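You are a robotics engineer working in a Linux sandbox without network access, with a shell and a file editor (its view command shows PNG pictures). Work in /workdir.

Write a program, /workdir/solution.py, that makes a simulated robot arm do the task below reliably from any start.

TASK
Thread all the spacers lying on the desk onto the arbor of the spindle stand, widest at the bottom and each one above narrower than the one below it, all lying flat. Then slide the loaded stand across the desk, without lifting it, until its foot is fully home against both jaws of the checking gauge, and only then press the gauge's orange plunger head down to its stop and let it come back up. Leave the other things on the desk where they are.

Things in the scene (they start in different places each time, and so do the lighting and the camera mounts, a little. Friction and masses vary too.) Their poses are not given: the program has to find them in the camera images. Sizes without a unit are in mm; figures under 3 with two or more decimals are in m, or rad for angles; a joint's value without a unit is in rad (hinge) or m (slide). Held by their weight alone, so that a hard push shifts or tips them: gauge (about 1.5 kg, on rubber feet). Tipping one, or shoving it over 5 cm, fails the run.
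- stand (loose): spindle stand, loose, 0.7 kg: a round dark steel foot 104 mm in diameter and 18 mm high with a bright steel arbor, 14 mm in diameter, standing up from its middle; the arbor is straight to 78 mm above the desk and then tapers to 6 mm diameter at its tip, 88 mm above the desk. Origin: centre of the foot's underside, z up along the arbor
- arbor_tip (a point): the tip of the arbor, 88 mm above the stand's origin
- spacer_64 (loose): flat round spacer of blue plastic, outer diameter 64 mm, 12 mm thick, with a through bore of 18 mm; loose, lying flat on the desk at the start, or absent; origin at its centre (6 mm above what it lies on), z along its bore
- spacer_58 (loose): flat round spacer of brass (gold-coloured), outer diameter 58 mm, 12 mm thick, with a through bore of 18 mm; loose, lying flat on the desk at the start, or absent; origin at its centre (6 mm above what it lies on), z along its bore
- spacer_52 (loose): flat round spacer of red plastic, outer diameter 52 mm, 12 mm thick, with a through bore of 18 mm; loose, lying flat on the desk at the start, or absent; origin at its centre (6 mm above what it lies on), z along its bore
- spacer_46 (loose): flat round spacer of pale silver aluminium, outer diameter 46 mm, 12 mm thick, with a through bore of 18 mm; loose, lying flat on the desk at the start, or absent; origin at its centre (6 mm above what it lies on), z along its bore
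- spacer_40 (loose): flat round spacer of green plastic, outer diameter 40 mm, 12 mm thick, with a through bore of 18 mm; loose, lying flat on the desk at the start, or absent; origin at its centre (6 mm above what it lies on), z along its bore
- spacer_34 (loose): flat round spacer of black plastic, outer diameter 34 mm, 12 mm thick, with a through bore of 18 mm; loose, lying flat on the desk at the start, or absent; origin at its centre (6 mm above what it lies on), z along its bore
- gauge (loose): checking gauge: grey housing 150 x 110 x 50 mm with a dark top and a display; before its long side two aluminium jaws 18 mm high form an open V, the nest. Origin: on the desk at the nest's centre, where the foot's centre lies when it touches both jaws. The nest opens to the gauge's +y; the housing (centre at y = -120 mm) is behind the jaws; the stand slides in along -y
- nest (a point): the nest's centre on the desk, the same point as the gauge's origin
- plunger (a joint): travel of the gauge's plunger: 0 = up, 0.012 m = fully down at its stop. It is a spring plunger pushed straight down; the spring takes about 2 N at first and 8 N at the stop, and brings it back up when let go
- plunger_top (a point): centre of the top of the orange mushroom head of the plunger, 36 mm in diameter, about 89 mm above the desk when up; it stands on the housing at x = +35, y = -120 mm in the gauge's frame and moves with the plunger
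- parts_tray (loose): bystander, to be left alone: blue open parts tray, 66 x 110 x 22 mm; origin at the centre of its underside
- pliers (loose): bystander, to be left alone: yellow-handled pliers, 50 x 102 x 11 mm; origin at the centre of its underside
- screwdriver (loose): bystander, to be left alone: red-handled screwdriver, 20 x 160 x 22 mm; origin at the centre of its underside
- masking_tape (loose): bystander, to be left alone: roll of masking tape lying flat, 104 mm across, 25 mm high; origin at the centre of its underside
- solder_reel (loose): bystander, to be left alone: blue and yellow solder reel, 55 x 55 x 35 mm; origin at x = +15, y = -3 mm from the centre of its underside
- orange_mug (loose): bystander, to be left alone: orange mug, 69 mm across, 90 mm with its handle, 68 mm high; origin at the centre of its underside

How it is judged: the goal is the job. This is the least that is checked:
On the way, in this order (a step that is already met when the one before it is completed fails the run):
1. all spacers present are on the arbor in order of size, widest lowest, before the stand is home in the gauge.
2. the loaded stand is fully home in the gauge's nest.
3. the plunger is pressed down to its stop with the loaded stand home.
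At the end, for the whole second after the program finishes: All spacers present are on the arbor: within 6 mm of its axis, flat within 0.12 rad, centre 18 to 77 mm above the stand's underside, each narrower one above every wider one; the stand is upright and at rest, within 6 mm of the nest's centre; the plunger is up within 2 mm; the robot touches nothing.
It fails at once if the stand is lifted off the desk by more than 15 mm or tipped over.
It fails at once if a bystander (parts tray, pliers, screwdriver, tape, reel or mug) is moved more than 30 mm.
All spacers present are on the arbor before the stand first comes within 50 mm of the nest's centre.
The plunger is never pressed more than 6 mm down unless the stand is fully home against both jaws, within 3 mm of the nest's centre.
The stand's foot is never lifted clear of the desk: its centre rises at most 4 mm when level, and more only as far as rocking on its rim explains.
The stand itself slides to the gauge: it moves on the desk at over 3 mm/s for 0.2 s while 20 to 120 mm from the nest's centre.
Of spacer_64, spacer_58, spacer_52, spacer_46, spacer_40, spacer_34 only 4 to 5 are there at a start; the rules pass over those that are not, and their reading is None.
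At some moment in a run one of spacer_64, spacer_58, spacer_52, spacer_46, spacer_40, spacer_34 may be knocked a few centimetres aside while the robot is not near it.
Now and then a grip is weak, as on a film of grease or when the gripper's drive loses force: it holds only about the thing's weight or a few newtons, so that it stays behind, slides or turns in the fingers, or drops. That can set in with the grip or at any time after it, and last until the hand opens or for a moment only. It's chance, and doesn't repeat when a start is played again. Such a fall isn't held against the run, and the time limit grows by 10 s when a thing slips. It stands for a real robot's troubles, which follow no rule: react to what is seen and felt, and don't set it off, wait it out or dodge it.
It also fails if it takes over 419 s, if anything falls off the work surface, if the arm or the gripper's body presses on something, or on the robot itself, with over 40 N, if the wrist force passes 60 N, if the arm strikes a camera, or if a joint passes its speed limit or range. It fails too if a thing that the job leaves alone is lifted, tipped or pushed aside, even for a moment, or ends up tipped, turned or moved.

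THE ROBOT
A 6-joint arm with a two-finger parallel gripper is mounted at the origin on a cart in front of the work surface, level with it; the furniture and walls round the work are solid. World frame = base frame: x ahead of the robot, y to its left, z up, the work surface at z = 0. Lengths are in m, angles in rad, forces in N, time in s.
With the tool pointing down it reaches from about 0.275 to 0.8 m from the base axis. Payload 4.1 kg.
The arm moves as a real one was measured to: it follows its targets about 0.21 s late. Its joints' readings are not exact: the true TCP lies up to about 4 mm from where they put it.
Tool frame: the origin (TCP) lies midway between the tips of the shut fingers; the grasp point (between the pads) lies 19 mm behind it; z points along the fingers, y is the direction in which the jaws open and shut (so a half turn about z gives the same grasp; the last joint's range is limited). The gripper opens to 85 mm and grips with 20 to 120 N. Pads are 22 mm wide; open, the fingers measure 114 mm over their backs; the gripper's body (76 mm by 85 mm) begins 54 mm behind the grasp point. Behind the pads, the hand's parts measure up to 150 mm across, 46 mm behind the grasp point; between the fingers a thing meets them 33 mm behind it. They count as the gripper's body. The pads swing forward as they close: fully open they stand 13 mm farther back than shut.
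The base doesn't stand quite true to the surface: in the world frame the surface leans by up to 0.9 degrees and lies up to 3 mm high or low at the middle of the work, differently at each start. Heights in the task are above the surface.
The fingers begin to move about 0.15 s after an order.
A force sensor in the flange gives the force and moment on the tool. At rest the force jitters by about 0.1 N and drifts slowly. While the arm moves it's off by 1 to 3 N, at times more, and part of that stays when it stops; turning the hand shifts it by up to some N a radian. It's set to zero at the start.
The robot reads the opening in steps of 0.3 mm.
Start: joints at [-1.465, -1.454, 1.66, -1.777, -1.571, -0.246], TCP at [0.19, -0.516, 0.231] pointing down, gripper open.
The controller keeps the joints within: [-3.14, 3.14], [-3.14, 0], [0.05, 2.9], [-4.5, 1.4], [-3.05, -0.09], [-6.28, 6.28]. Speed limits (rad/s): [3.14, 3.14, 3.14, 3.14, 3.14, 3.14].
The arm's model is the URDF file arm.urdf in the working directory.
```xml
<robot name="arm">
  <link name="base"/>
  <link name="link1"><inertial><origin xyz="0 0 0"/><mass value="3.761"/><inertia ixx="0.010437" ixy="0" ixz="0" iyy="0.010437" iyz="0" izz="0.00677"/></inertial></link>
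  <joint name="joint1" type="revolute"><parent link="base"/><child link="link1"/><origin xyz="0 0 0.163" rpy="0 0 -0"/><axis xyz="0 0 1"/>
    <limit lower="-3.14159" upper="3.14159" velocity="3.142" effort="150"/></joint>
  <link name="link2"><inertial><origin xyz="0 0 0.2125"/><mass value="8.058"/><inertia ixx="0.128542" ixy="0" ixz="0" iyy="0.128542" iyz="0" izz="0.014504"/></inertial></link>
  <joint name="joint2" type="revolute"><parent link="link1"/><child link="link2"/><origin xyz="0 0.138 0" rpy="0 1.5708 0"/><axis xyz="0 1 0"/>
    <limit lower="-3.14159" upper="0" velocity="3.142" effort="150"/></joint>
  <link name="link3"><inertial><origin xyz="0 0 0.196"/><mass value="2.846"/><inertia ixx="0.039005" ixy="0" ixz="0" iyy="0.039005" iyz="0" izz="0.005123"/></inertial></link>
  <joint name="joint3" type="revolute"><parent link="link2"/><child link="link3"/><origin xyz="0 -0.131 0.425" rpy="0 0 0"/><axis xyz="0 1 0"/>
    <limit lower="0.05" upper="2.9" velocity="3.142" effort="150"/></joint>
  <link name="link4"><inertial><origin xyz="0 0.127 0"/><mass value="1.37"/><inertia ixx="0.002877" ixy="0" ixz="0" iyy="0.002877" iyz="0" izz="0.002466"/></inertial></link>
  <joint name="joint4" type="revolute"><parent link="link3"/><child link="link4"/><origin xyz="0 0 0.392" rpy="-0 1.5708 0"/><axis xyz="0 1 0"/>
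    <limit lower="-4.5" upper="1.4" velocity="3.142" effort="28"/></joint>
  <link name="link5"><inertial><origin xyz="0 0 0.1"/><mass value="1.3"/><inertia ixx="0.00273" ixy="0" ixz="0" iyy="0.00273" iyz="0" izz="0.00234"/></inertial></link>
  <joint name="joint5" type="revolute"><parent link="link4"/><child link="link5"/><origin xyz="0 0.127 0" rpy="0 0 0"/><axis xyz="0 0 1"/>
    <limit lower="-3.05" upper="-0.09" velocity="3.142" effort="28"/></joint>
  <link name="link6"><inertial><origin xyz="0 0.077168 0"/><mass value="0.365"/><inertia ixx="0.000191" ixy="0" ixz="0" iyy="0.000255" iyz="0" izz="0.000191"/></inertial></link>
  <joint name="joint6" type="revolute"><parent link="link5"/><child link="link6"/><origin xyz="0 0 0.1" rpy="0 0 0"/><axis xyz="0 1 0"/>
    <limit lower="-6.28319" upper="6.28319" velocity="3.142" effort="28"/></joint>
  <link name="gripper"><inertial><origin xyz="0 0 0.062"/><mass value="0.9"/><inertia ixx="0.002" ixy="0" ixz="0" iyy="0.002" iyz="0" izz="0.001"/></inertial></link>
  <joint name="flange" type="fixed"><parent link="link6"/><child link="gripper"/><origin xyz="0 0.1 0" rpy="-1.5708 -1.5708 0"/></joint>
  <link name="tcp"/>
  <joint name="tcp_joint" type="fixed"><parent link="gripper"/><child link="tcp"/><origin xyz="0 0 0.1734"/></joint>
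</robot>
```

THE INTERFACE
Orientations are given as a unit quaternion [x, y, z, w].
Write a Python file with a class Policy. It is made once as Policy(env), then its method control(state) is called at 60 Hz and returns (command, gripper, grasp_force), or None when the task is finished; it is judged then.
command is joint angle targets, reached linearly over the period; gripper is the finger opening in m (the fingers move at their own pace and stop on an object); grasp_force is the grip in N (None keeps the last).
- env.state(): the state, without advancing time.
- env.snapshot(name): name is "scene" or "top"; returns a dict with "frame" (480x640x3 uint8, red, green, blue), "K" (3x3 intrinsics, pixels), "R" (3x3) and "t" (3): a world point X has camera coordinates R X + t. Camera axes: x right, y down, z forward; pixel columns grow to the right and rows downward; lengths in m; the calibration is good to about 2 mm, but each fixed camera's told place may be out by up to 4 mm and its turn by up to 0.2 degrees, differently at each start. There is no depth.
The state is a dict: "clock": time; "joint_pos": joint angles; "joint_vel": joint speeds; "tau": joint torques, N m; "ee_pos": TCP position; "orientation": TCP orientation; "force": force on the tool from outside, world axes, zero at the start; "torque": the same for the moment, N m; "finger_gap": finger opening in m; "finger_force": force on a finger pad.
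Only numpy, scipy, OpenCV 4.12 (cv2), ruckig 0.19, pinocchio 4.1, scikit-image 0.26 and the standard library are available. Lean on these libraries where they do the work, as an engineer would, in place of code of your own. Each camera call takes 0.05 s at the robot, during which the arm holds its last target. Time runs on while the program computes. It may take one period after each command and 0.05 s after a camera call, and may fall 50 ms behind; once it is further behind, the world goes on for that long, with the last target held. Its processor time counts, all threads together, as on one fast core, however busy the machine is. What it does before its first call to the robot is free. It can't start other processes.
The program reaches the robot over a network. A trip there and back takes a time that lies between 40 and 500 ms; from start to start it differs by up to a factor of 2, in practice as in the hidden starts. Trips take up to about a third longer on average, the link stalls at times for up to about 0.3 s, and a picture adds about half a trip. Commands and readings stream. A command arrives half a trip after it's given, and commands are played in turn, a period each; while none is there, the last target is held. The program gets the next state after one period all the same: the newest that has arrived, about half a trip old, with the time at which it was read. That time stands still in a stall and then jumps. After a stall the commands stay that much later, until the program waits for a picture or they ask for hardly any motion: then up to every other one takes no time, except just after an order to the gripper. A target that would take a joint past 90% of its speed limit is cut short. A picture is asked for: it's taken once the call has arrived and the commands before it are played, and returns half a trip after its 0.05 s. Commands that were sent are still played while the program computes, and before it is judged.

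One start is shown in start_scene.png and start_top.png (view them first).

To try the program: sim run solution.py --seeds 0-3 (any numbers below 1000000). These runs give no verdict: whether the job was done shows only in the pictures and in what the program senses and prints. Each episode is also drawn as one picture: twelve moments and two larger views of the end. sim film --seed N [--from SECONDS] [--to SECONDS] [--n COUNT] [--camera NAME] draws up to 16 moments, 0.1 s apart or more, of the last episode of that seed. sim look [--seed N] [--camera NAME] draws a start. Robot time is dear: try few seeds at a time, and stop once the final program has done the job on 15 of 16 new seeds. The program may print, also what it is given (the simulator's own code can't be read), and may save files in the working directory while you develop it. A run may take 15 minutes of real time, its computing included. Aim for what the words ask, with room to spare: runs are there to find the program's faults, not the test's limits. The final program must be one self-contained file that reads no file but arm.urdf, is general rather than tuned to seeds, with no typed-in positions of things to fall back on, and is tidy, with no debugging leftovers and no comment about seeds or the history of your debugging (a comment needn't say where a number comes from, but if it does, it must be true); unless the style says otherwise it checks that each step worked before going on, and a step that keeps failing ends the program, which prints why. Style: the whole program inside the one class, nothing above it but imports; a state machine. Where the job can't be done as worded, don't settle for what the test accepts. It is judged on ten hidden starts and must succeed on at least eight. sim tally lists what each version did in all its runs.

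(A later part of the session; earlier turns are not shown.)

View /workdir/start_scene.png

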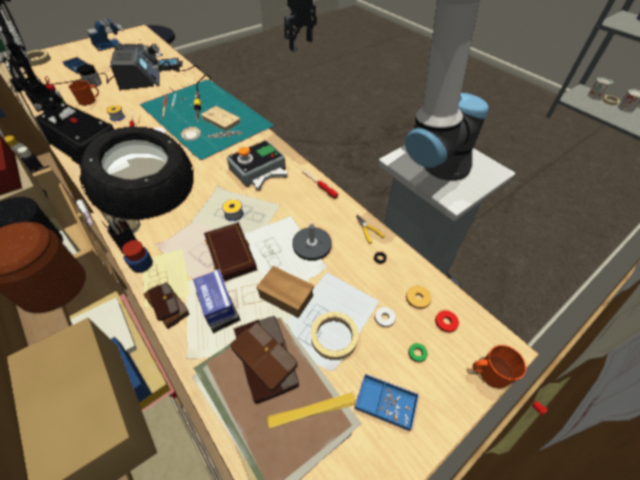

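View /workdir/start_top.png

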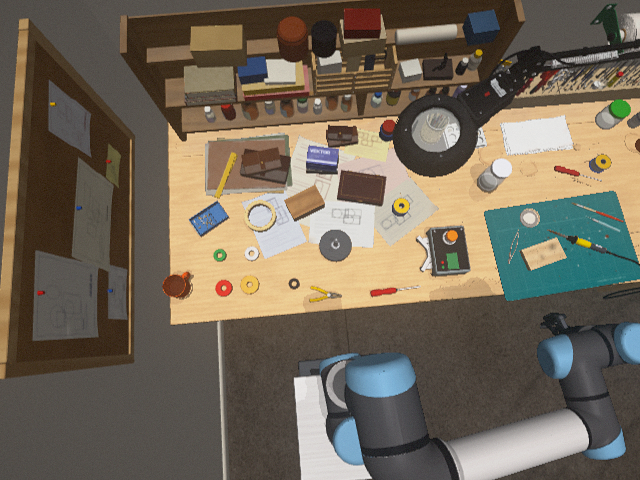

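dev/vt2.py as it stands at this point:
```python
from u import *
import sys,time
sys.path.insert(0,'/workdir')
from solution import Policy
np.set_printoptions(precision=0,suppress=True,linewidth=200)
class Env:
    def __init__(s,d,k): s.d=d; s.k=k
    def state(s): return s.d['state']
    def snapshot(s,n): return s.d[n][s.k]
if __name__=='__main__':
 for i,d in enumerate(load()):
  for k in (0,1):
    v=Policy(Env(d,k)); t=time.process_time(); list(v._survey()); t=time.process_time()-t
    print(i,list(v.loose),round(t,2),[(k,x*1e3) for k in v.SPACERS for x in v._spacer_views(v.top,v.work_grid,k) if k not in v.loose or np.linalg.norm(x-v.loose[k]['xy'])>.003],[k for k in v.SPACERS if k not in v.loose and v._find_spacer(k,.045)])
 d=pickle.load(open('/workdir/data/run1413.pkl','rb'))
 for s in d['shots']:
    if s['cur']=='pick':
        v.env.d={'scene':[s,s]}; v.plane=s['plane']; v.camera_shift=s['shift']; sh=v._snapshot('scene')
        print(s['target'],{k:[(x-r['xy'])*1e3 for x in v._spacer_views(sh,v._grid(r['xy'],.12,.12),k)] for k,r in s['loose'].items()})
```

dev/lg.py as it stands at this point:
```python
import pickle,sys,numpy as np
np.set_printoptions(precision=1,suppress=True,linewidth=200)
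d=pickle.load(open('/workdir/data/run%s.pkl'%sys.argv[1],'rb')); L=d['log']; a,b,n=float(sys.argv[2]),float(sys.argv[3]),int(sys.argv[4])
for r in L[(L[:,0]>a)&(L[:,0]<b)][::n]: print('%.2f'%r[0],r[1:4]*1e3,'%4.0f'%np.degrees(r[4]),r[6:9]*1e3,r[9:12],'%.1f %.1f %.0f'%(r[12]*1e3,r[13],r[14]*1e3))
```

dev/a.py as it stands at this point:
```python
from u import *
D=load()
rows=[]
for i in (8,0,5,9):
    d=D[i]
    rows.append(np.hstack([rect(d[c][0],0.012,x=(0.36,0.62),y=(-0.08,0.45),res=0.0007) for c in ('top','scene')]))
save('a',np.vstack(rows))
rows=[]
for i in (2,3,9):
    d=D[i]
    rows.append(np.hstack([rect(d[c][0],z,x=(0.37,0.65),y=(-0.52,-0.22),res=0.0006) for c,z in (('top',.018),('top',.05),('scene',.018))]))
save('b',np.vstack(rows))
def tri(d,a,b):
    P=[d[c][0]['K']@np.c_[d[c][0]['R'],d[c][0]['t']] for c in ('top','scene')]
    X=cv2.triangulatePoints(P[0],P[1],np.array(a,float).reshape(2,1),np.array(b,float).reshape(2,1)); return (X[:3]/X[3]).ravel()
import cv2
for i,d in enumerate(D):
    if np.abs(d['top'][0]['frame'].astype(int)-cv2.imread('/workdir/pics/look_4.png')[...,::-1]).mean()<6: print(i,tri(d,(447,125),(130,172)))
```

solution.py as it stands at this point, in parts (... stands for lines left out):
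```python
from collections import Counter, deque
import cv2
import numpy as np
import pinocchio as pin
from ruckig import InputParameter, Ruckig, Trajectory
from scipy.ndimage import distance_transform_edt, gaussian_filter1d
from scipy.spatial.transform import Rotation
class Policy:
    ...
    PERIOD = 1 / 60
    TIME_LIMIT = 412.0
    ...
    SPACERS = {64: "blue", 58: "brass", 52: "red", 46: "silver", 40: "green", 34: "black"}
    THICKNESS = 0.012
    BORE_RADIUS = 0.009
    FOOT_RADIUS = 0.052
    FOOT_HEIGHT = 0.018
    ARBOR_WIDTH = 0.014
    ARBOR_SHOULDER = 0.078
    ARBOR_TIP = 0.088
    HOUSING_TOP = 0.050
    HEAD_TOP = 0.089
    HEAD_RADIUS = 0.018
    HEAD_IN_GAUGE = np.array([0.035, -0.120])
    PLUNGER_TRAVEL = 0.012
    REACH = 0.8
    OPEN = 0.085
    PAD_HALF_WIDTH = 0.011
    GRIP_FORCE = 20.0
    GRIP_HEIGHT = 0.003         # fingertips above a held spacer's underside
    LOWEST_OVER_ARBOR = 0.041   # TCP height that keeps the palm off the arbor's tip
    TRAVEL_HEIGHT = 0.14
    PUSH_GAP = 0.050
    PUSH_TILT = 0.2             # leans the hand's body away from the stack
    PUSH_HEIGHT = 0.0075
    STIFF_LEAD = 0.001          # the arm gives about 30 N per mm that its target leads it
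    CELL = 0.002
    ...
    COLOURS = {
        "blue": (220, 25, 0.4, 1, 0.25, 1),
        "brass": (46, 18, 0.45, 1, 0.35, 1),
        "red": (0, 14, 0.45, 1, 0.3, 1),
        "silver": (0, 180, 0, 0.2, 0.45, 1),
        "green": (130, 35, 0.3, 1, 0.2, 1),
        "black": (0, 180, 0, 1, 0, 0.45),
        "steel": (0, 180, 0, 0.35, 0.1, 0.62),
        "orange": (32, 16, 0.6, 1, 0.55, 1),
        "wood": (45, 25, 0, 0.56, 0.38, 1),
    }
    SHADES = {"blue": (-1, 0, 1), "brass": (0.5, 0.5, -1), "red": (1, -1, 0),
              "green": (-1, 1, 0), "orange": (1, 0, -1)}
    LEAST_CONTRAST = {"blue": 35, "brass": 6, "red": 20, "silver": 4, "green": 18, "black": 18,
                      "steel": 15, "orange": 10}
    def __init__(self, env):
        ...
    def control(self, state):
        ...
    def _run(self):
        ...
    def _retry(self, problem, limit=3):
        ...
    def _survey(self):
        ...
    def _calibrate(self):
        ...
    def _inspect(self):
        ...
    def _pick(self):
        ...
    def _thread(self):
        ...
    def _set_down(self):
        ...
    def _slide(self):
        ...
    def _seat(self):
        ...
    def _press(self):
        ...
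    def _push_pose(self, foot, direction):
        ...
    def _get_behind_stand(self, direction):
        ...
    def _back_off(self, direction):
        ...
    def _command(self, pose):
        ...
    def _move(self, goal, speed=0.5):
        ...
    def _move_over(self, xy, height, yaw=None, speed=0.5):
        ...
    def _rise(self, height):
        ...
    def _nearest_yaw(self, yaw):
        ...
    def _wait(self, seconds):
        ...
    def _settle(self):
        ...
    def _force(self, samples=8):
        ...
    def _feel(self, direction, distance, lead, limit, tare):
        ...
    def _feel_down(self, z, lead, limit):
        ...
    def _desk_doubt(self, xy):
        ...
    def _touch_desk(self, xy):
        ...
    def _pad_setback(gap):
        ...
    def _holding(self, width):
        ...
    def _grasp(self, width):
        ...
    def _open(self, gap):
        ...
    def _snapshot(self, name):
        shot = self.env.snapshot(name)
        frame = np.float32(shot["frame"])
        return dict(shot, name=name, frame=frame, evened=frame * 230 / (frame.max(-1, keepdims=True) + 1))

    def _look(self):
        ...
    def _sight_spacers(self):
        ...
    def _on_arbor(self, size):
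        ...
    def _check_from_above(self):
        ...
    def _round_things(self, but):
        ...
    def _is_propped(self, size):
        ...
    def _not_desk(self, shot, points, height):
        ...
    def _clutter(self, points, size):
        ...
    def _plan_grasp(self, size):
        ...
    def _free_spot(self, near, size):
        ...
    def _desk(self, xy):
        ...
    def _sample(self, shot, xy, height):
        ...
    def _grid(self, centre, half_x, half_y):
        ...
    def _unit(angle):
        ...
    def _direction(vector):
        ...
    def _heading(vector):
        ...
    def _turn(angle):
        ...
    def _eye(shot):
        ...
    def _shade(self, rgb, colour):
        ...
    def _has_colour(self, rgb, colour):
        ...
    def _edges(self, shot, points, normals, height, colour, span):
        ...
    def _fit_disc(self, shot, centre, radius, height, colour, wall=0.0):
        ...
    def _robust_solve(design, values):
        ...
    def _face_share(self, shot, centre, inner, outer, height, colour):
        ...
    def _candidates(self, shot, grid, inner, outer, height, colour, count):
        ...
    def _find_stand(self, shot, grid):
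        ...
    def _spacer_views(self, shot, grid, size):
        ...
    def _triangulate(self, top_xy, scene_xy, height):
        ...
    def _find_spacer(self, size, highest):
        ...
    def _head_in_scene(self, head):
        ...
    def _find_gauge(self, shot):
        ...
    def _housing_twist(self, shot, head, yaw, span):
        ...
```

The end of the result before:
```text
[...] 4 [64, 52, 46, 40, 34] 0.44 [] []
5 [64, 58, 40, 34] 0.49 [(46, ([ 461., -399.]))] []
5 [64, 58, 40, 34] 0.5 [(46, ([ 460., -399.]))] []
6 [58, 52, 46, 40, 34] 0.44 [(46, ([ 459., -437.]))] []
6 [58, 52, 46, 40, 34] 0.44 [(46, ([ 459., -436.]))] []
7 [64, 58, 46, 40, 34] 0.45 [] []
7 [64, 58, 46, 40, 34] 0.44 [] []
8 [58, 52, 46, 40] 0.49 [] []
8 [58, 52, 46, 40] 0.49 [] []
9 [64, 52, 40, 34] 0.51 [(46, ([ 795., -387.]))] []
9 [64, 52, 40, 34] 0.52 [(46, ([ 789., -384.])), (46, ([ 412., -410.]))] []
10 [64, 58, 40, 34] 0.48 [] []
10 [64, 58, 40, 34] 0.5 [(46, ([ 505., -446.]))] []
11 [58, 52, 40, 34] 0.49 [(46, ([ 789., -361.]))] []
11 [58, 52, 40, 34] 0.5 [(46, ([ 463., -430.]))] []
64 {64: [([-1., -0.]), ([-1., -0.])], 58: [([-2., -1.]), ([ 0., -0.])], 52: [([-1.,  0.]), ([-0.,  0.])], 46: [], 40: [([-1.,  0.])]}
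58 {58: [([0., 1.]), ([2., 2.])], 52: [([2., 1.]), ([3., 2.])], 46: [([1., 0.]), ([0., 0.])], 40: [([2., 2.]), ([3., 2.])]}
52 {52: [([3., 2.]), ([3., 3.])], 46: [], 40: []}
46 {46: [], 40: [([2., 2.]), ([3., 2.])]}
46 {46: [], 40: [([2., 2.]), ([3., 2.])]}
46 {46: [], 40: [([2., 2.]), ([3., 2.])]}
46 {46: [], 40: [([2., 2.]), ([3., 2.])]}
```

```bash
cd /workdir; python3 - <<'E'
exec(open('dev/ed.py').read())
rep('''        return dict(shot, name=name, frame=frame, evened=frame * 230 / (frame.max(-1, keepdims=True) + 1))''','''        evened = frame * 230 / np.maximum(frame.max(-1, keepdims=True), 110)
        return dict(shot, name=name, frame=frame, evened=evened)''')
done()
E
cat > dev/vt3.py <<'E'
from vt2 import *
# synthetic shadow edge through each spacer
import copy
rng=np.random.default_rng(0)
for i,d in enumerate(load()):
    v=Policy(Env(d,0)); list(v._survey()); truth=dict(v.loose); out=[]
    for k,r in truth.items():
      for rep in range(2):
        a=rng.uniform(0,6.28); e={'state':d['state']}
        for c in ('top','scene'):
            s=d[c][1]; p=s['K']@(s['R']@np.r_[r['xy'],.01]+s['t']); p=p[:2]/p[2]
            Y,X=np.mgrid[:480,:640]; m=((X-p[0])*np.cos(a)+(Y-p[1])*np.sin(a)>rng.uniform(-4,4))&(np.hypot(X-p[0],Y-p[1])<25)
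            e[c]=[dict(s,frame=(s['frame']*(1-.48*cv2.GaussianBlur(m.astype('f4'),(0,0),.7))[...,None]).astype('u1'))]
        v.env=Env(e,0); v.top,v.scene=v._snapshot('top'),v._snapshot('scene'); q=v._find_spacer(k,.025)
        out.append((k,None if q is None else round(np.linalg.norm(q['xy']-r['xy'])*1e3,1)))
    print(i,out)
E
cat solution.py dev/wrap.txt > dev/t.py; (python3 dev/vt2.py | head -24; python3 dev/vt3.py) | sed 's/array//g; s/np.float..//g' & sim run dev/t.py --seeds 1; wait
```

```text
0 [64, 58, 52, 46, 40] 0.45 [(34, ([ 466., -363.]))] []
0 [64, 58, 52, 46, 40] 0.46 [] []
1 [64, 58, 52, 46, 34] 0.42 [(34, ([ 450., -361.]))] []
1 [64, 58, 52, 46, 34] 0.4 [(34, ([ 451., -361.]))] []
2 [64, 52, 46, 40] 0.47 [] []
2 [64, 52, 46, 40] 0.48 [] []
3 [64, 58, 52, 40, 34] 0.45 [] []
3 [64, 58, 52, 40, 34] 0.45 [] []
4 [64, 52, 46, 40, 34] 0.46 [] []
4 [64, 52, 46, 40, 34] 0.47 [] []
5 [64, 58, 40, 34] 0.48 [] []
5 [64, 58, 40, 34] 0.48 [(46, ([ 490., -300.]))] []
6 [58, 52, 46, 40, 34] 0.43 [] []
6 [58, 52, 46, 40, 34] 0.43 [] []
7 [64, 58, 46, 40, 34] 0.44 [] []
7 [64, 58, 46, 40, 34] 0.44 [] []
8 [58, 52, 46, 40] 0.49 [] []
8 [58, 52, 46, 40] 0.49 [] []
9 [64, 52, 40, 34] 0.48 [] []
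9 [64, 52, 40, 34] 0.48 [] []
10 [64, 58, 40, 34] 0.49 [] []
10 [64, 58, 40, 34] 0.51 [] []
11 [58, 52, 40, 34] 0.5 [] []
11 [58, 52, 40, 34] 0.48 [] []
0 [(64, (0.0)), (64, (0.0)), (58, (0.0)), (58, (0.0)), (52, (0.1)), (52, (0.1)), (46, None), (46, None), (40, (0.2)), (40, (0.1))]
1 [(64, (0.0)), (64, (0.0)), (58, (0.1)), (58, (0.1)), (52, (0.0)), (52, (0.0)), (46, (0.1)), (46, (0.1)), (34, (0.3)), (34, (0.2))]
2 [(64, (0.1)), (64, (0.1)), (52, (0.0)), (52, (0.0)), (46, (0.2)), (46, (0.1)), (40, (0.0)), (40, (0.0))]
3 [(64, (0.0)), (64, (0.0)), (58, (0.1)), (58, (0.1)), (52, (0.0)), (52, (0.1)), (40, (0.1)), (40, (0.1)), (34, (0.1)), (34, (0.1))]
4 [(64, (0.0)), (64, (0.0)), (52, (0.1)), (52, (0.1)), (46, (0.3)), (46, (0.1)), (40, (0.1)), (40, (0.0)), (34, (0.0)), (34, (0.0))]
5 [(64, (0.0)), (64, (0.0)), (58, (0.1)), (58, (0.0)), (40, (0.1)), (40, (0.1)), (34, (0.1)), (34, (0.0))]
6 [(58, (0.1)), (58, (0.1)), (52, (0.1)), (52, (0.1)), (46, (0.4)), (46, (0.1)), (40, (0.2)), (40, (0.0)), (34, (0.0)), (34, (0.1))]
7 [(64, (0.0)), (64, (0.0)), (58, (0.1)), (58, (0.1)), (46, (0.0)), (46, (0.1)), (40, (0.0)), (40, (0.1)), (34, (0.1)), (34, (0.0))]
8 [(58, (0.1)), (58, (0.1)), (52, (0.0)), (52, (0.1)), (46, None), (46, None), (40, (0.2)), (40, (0.1))]
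9 [(64, (0.1)), (64, (0.0)), (52, (0.1)), (52, (0.0)), (40, (0.0)), (40, (0.1)), (34, (0.0)), (34, (0.0))]
10 [(64, (0.1)), (64, (0.0)), (58, (0.0)), (58, (0.0)), (40, (0.1)), (40, (0.1)), (34, (0.1)), (34, (0.1))]
11 [(58, (0.0)), (58, (0.0)), (52, (0.0)), (52, (0.0)), (40, (0.1)), (40, (0.1)), (34, (0.0)), (34, (0.1))]
seed 1: ran (124.41 s, 2.57 s of it while the program computed)
  peaks (forces smoothed over 0.04 s; joint_speed as a share of its limit): {'wrist_N': 15.35, 'joint_speed': 0.6}
  printed:
      0.8 calibrate>INSPECT Fxy 11 Fz 16 stand [509.4 -15.9] nest [ 512.9 -227.3] 10.5 shift {'top': [5.1, -7.3], 'scene': [-3.3, -5.5]}
     23.1 inspect>PICK Fxy 0 Fz 0 stand [514.5 -23.2] nest [ 517.9 -234.5] 10.5 {64: [542, 381, 10], 58: [444, 133, 10], 52: [432, 364, 10], 40: [437, 266, 10], 34: [565, 263, 10], 46: [662, 151, 10]}
     23.9 pick>THREAD Fxy 7 Fz 11 64 plane [ 1.6 -0.1 -0.2] ff 23.1 gap 61.6
     41.7 thread>INSPECT Fxy 4 Fz 3 
     51.0 inspect>PICK Fxy 8 Fz 4 stand [514.4 -23.2] nest [ 518.  -234.6] 10.5 {58: [444, 133, 10], 52: [392, 424, 10], 40: [437, 266, 10], 34: [565, 263, 10], 46: [662, 151, 10]}
     55.1 pick>THREAD Fxy 9 Fz 16 58 plane [ 1.6 -0.1 -0.2] ff 21.5 gap 57.4
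     64.7 thread>INSPECT Fxy 4 Fz 2 
     73.1 inspect>PICK Fxy 5 Fz 3 stand [514.5 -23.2] nest [ 518.  -234.6] 10.5 {52: [392, 424, 10], 40: [437, 266, 10], 34: [565, 263, 10], 46: [662, 151, 10]}
    91 s: spacer 52 did not come up with the fingers; trying again.
     77.4 pick>INSPECT Fxy 8 Fz 13 52 plane [ 1.5 -8.1  0.6] ff 0.0 gap 70.4
     91.2 inspect>PICK Fxy 6 Fz 4 stand [514.5 -23.2] nest [ 518.4 -234.7] 10.3 {52: [393, 421, 10], 40: [437, 266, 10], 34: [565, 263, 10], 46: [662, 151, 10]}
     96.2 pick>THREAD Fxy 8 Fz 4 52 plane [ 1.5 -8.1  0.6] ff 21.7 gap 49.8
    106.0 thread>INSPECT Fxy 3 Fz 5 
    120 s: spacer 46 is neither on the desk nor on the arbor; trying again.
    115.3 inspect>INSPECT Fxy 7 Fz 3 stand [514.5 -23.1] nest [ 518.4 -234.7] 10.3 {40: [437, 266, 10], 34: [565, 263, 10], 46: [662, 151, 10]}
    121 s: spacer 46 is neither on the desk nor on the arbor; trying again.
    119.7 inspect>INSPECT Fxy 0 Fz 0 stand [514.5 -23.1] nest [ 518.6 -234.7] 10.3 {40: [437, 266, 10], 34: [565, 263, 10], 46: [662, 151, 10]}
    122 s: spacer 46 is neither on the desk nor on the arbor; trying again.
    120.8 inspect>INSPECT Fxy 0 Fz 0 stand [514.4 -23.2] nest [ 518.6 -234.7] 10.3 {40: [437, 266, 10], 34: [565, 263, 10], 46: [662, 151, 10]}
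    Stopped, job not done: spacer 46 is neither on the desk nor on the arbor (4 times)
    saved 1522
seed 1 drawn, picture: /workdir/pics/film_15_1.png
1 run
```

```bash
cd /workdir; python3 dev/lg.py 1522 86 92 10; cat > dev/a.py <<'E'
from vt2 import *
d=pickle.load(open('/workdir/data/run1522.pkl','rb'))
S=d['shots']; print([(i,s['name'],s['cur']) for i,s in enumerate(S)])
v=Policy(Env(load()[0],0))
for s in S:
    if s['cur']=='pick': continue
    v.env.d={s['name']:[s]}; v.plane=s['plane']; v.camera_shift=s['shift']; sh=v._snapshot(s['name'])
    sp=v._unit(np.radians(np.arange(0, 360, 20)))
    print(s['name'],[(c*1e3,round(k,1),np.median(v._edges(w,c+.009*sp,-sp,.01,'silver',.003)[1]).round(1)) for w in (sh,dict(sh,frame=sh['evened'])) for x in v._candidates(w,v._grid(np.array([.6,.1]),.15,.3),.009,.023,.01,'silver',6) for c,k in [v._fit_disc(w,x,.023,.01,'silver')] if k>2])
I=[s for s in S if s['cur']=='inspect' and s['name']=='top']; P=[s for s in S if s['cur']=='pick']
save('a',np.vstack([np.hstack([rect(I[2],.01,x=(.3,.72),y=(.1,.56),res=.0007),rect(I[3],.01,x=(.3,.72),y=(.1,.56),res=.0007)]),np.hstack([rect(P[2],.01,x=(.3,.72),y=(.1,.56),res=.0007),rect(I[4],.01,x=(.3,.72),y=(.1,.56),res=.0007)])]))
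E
python3 dev/a.py | sed 's/array//g; s/np.float..//g'
```

View /workdir/pics/a.png

```text
86.02 [392.1 423.8  -3.7]  -75 [392.1 423.8  -2.8] [1.  5.6 0.6] 71.9 0.0 72
86.17 [392.1 423.8  -4. ]  -75 [392.1 423.8  -3.1] [0.7 6.  0.6] 71.9 0.0 72
86.35 [392.1 423.8  -4.3]  -75 [392.1 423.8  -3.5] [1.  6.  0.7] 71.9 0.0 72
86.49 [392.1 423.8  -4.7]  -75 [392.1 423.8  -3.7] [0.8 6.  0.5] 71.9 0.0 72
86.67 [392.1 423.8  -5. ]  -75 [392.1 423.8  -4.1] [0.7 5.9 0.4] 71.9 0.0 72
86.85 [392.1 423.8  -5.3]  -75 [392.1 423.8  -4.5] [0.8 5.7 0.3] 71.9 0.0 72
87.02 [392.1 423.8  -5.7]  -75 [392.1 423.8  -4.8] [0.9 5.5 0.3] 71.9 0.0 72
87.18 [392.1 423.8  -6. ]  -75 [392.1 423.8  -5.1] [0.7 5.5 0.8] 71.9 0.0 72
87.35 [392.1 423.8  -6.3]  -75 [392.1 423.8  -5.4] [-0.4  4.7  4.1] 71.9 1.4 72
87.52 [392.1 423.8  -0.8]  -75 [392.2 423.9  -5.5] [-2.5  2.4  9.1] 71.9 4.1 72
87.67 [392.1 423.8   2.4]  -75 [392.1 423.9  -5.5] [-2.6  2.5  7.2] 71.9 3.3 72
87.84 [392.1 423.8   2.4]  -75 [392.1 423.8  -3.3] [0.8 6.  0.7] 71.9 0.0 72
88.02 [392.1 423.8   2.4]  -75 [392.1 423.8   0.7] [ 1.5  6.6 -0.8] 71.9 0.0 72
88.17 [392.1 423.8   2.4]  -75 [392.1 423.8   2. ] [ 1.2  5.8 -0.3] 71.9 0.0 72
88.35 [392.1 423.8   2.4]  -75 [392.1 423.8   2.3] [ 1.3  5.9 -0.4] 71.9 0.0 72
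88.51 [392.1 423.8   2.4]  -75 [392.1 423.8   2.4] [ 1.4  5.7 -0.2] 71.9 0.0 44
88.68 [392.1 423.8   2.4]  -75 [392.1 423.8   2.4] [ 1.3  6.1 -0.3] 71.9 0.0 44
88.85 [392.1 423.8   2.4]  -75 [392.1 423.8   2.4] [ 1.5  6.4 -0.5] 67.3 0.0 44
89.01 [392.1 423.8   2.4]  -75 [392.3 423.9   2.7] [0.4 5.3 3.8] 50.7 20.1 44
89.18 [392.1 423.8   2.4]  -75 [392.2 423.9   2.6] [1.3 6.2 1.6] 49.8 24.9 44
89.33 [392.1 423.8   4. ]  -75 [392.1 423.8   2.5] [ 1.2  5.9 -0. ] 50.4 2.6 44
89.50 [392.1 423.8  17.8]  -75 [392.1 423.8   2.4] [1.4 6.1 0. ] 50.4 2.4 44
89.67 [392.1 423.8  31.1]  -75 [392.  423.8   3.1] [ 1.5  6.1 -0.6] 50.4 2.3 44
89.85 [392.1 423.8  32.4]  -75 [392.  423.8  10.8] [ 0.8  5.9 -0.7] 50.4 1.3 44
90.02 [392.1 423.8  32.4]  -75 [392.2 423.9  23.6] [1.8 6.  0.1] 44.1 0.0 44
90.18 [392.1 423.8  32.4]  -75 [392.2 423.9  30.3] [ 1.   5.  -0.5] 44.1 0.0 44
90.34 [392.1 423.8  32.4]  -75 [392.1 423.9  32. ] [ 1.1  5.6 -0.2] 44.1 0.0 44
90.52 [392.1 423.8  32.4]  -75 [392.1 423.8  32.3] [ 1.3  5.6 -0.3] 44.1 0.0 44
90.68 [392.1 423.8  32.4]  -75 [392.1 423.8  32.4] [ 1.3  5.5 -0.3] 44.1 0.0 72
90.85 [392.1 423.8  32.4]  -75 [392.1 423.8  32.4] [ 1.2  5.5 -0.5] 44.1 0.0 72
91.02 [392.1 423.8  32.4]  -75 [392.1 423.8  32.4] [ 1.2  5.4 -0.4] 44.4 0.0 72
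91.18 [392.1 423.8  32.4]  -75 [392.1 423.8  32.4] [ 1.1  5.5 -0.5] 68.0 0.0 72
91.34 [392.1 423.8  35.8]  -75 [392.1 423.8  32.4] [ 1.   5.5 -0.3] 71.9 0.0 72
91.51 [392.1 423.8  60.5]  -75 [392.1 423.8  32.4] [ 1.3  5.4 -0.4] 71.9 0.0 72
91.67 [392.1 423.8 101.1]  -75 [392.  423.8  33.4] [ 1.7  5.5 -1.1] 71.9 0.0 72
91.85 [392.1 423.8 133.9]  -75 [392.  423.8  47.3] [ 2.1  5.4 -0.8] 71.9 0.0 72
[(0, 'scene', 'survey'), (1, 'top', 'survey'), (2, 'scene', 'calibrate'), (3, 'top', 'calibrate'), (4, 'scene', 'inspect'), (5, 'top', 'inspect'), (6, 'scene', 'pick'), (7, 'scene', 'inspect'), (8, 'top', 'inspect'), (9, 'scene', 'pick'), (10, 'scene', 'inspect'), (11, 'top', 'inspect'), (12, 'scene', 'pick'), (13, 'scene', 'inspect'), (14, 'top', 'inspect'), (15, 'scene', 'pick'), (16, 'scene', 'inspect'), (17, 'top', 'inspect'), (18, 'scene', 'inspect'), (19, 'top', 'inspect'), (20, 'scene', 'inspect'), (21, 'top', 'inspect'), (22, 'scene', 'inspect'), (23, 'top', 'inspect')]
scene [(([748.,  84.]), (3.7), (-0.1)), (([672., 162.]), (7.7), (0.5))]
top [(([657., 158.]), (8.9), (2.8)), (([496., -43.]), (5.0), (2.2)), (([529.,   2.]), (4.3), (4.4))]
scene [(([747.,  34.]), (7.8), (3.9)), (([745.,  35.]), (5.1), (2.3))]
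top [(([657., 158.]), (8.9), (3.1)), (([523.,  10.]), (5.7), (2.8))]
scene [(([745.,  80.]), (4.1), (-0.3)), (([669., 157.]), (7.8), (0.5))]
top [(([662., 151.]), (8.0), (4.7)), (([496., -43.]), (5.1), (1.3))]
scene [(([745.,  80.]), (3.9), (-0.1)), (([669., 157.]), (7.9), (0.4)), (([749.,  28.]), (4.8), (2.4))]
top [(([712., 172.]), (4.1), (7.4))]
scene [(([745.,  80.]), (3.8), (-0.2)), (([669., 157.]), (7.6), (0.6)), (([748.,  28.]), (4.8), (2.1))]
top [(([713., 173.]), (2.2), (7.0)), (([662., 151.]), (8.7), (1.2))]
scene [(([745.,  79.]), (3.0), (0.0)), (([669., 156.]), (8.0), (-0.3)), (([748.,  27.]), (4.7), (2.3))]
top [(([713., 172.]), (3.4), (7.1))]
scene [(([744.,  79.]), (3.5), (-0.5)), (([669., 157.]), (7.5), (-0.3)), (([748.,  26.]), (4.7), (2.1))]
top []
scene [(([744.,  79.]), (3.1), (-0.1)), (([668., 157.]), (7.6), (0.5)), (([748.,  27.]), (4.9), (2.4))]
top [(([712., 172.]), (5.6), (8.0))]
scene [(([744.,  79.]), (3.9), (-0.2)), (([669., 157.]), (7.8), (0.0)), (([748.,  27.]), (5.1), (2.4))]
top []
scene [(([744.,  79.]), (3.5), (0.1)), (([669., 157.]), (7.9), (-0.3)), (([748.,  27.]), (4.8), (2.8))]
top []
```

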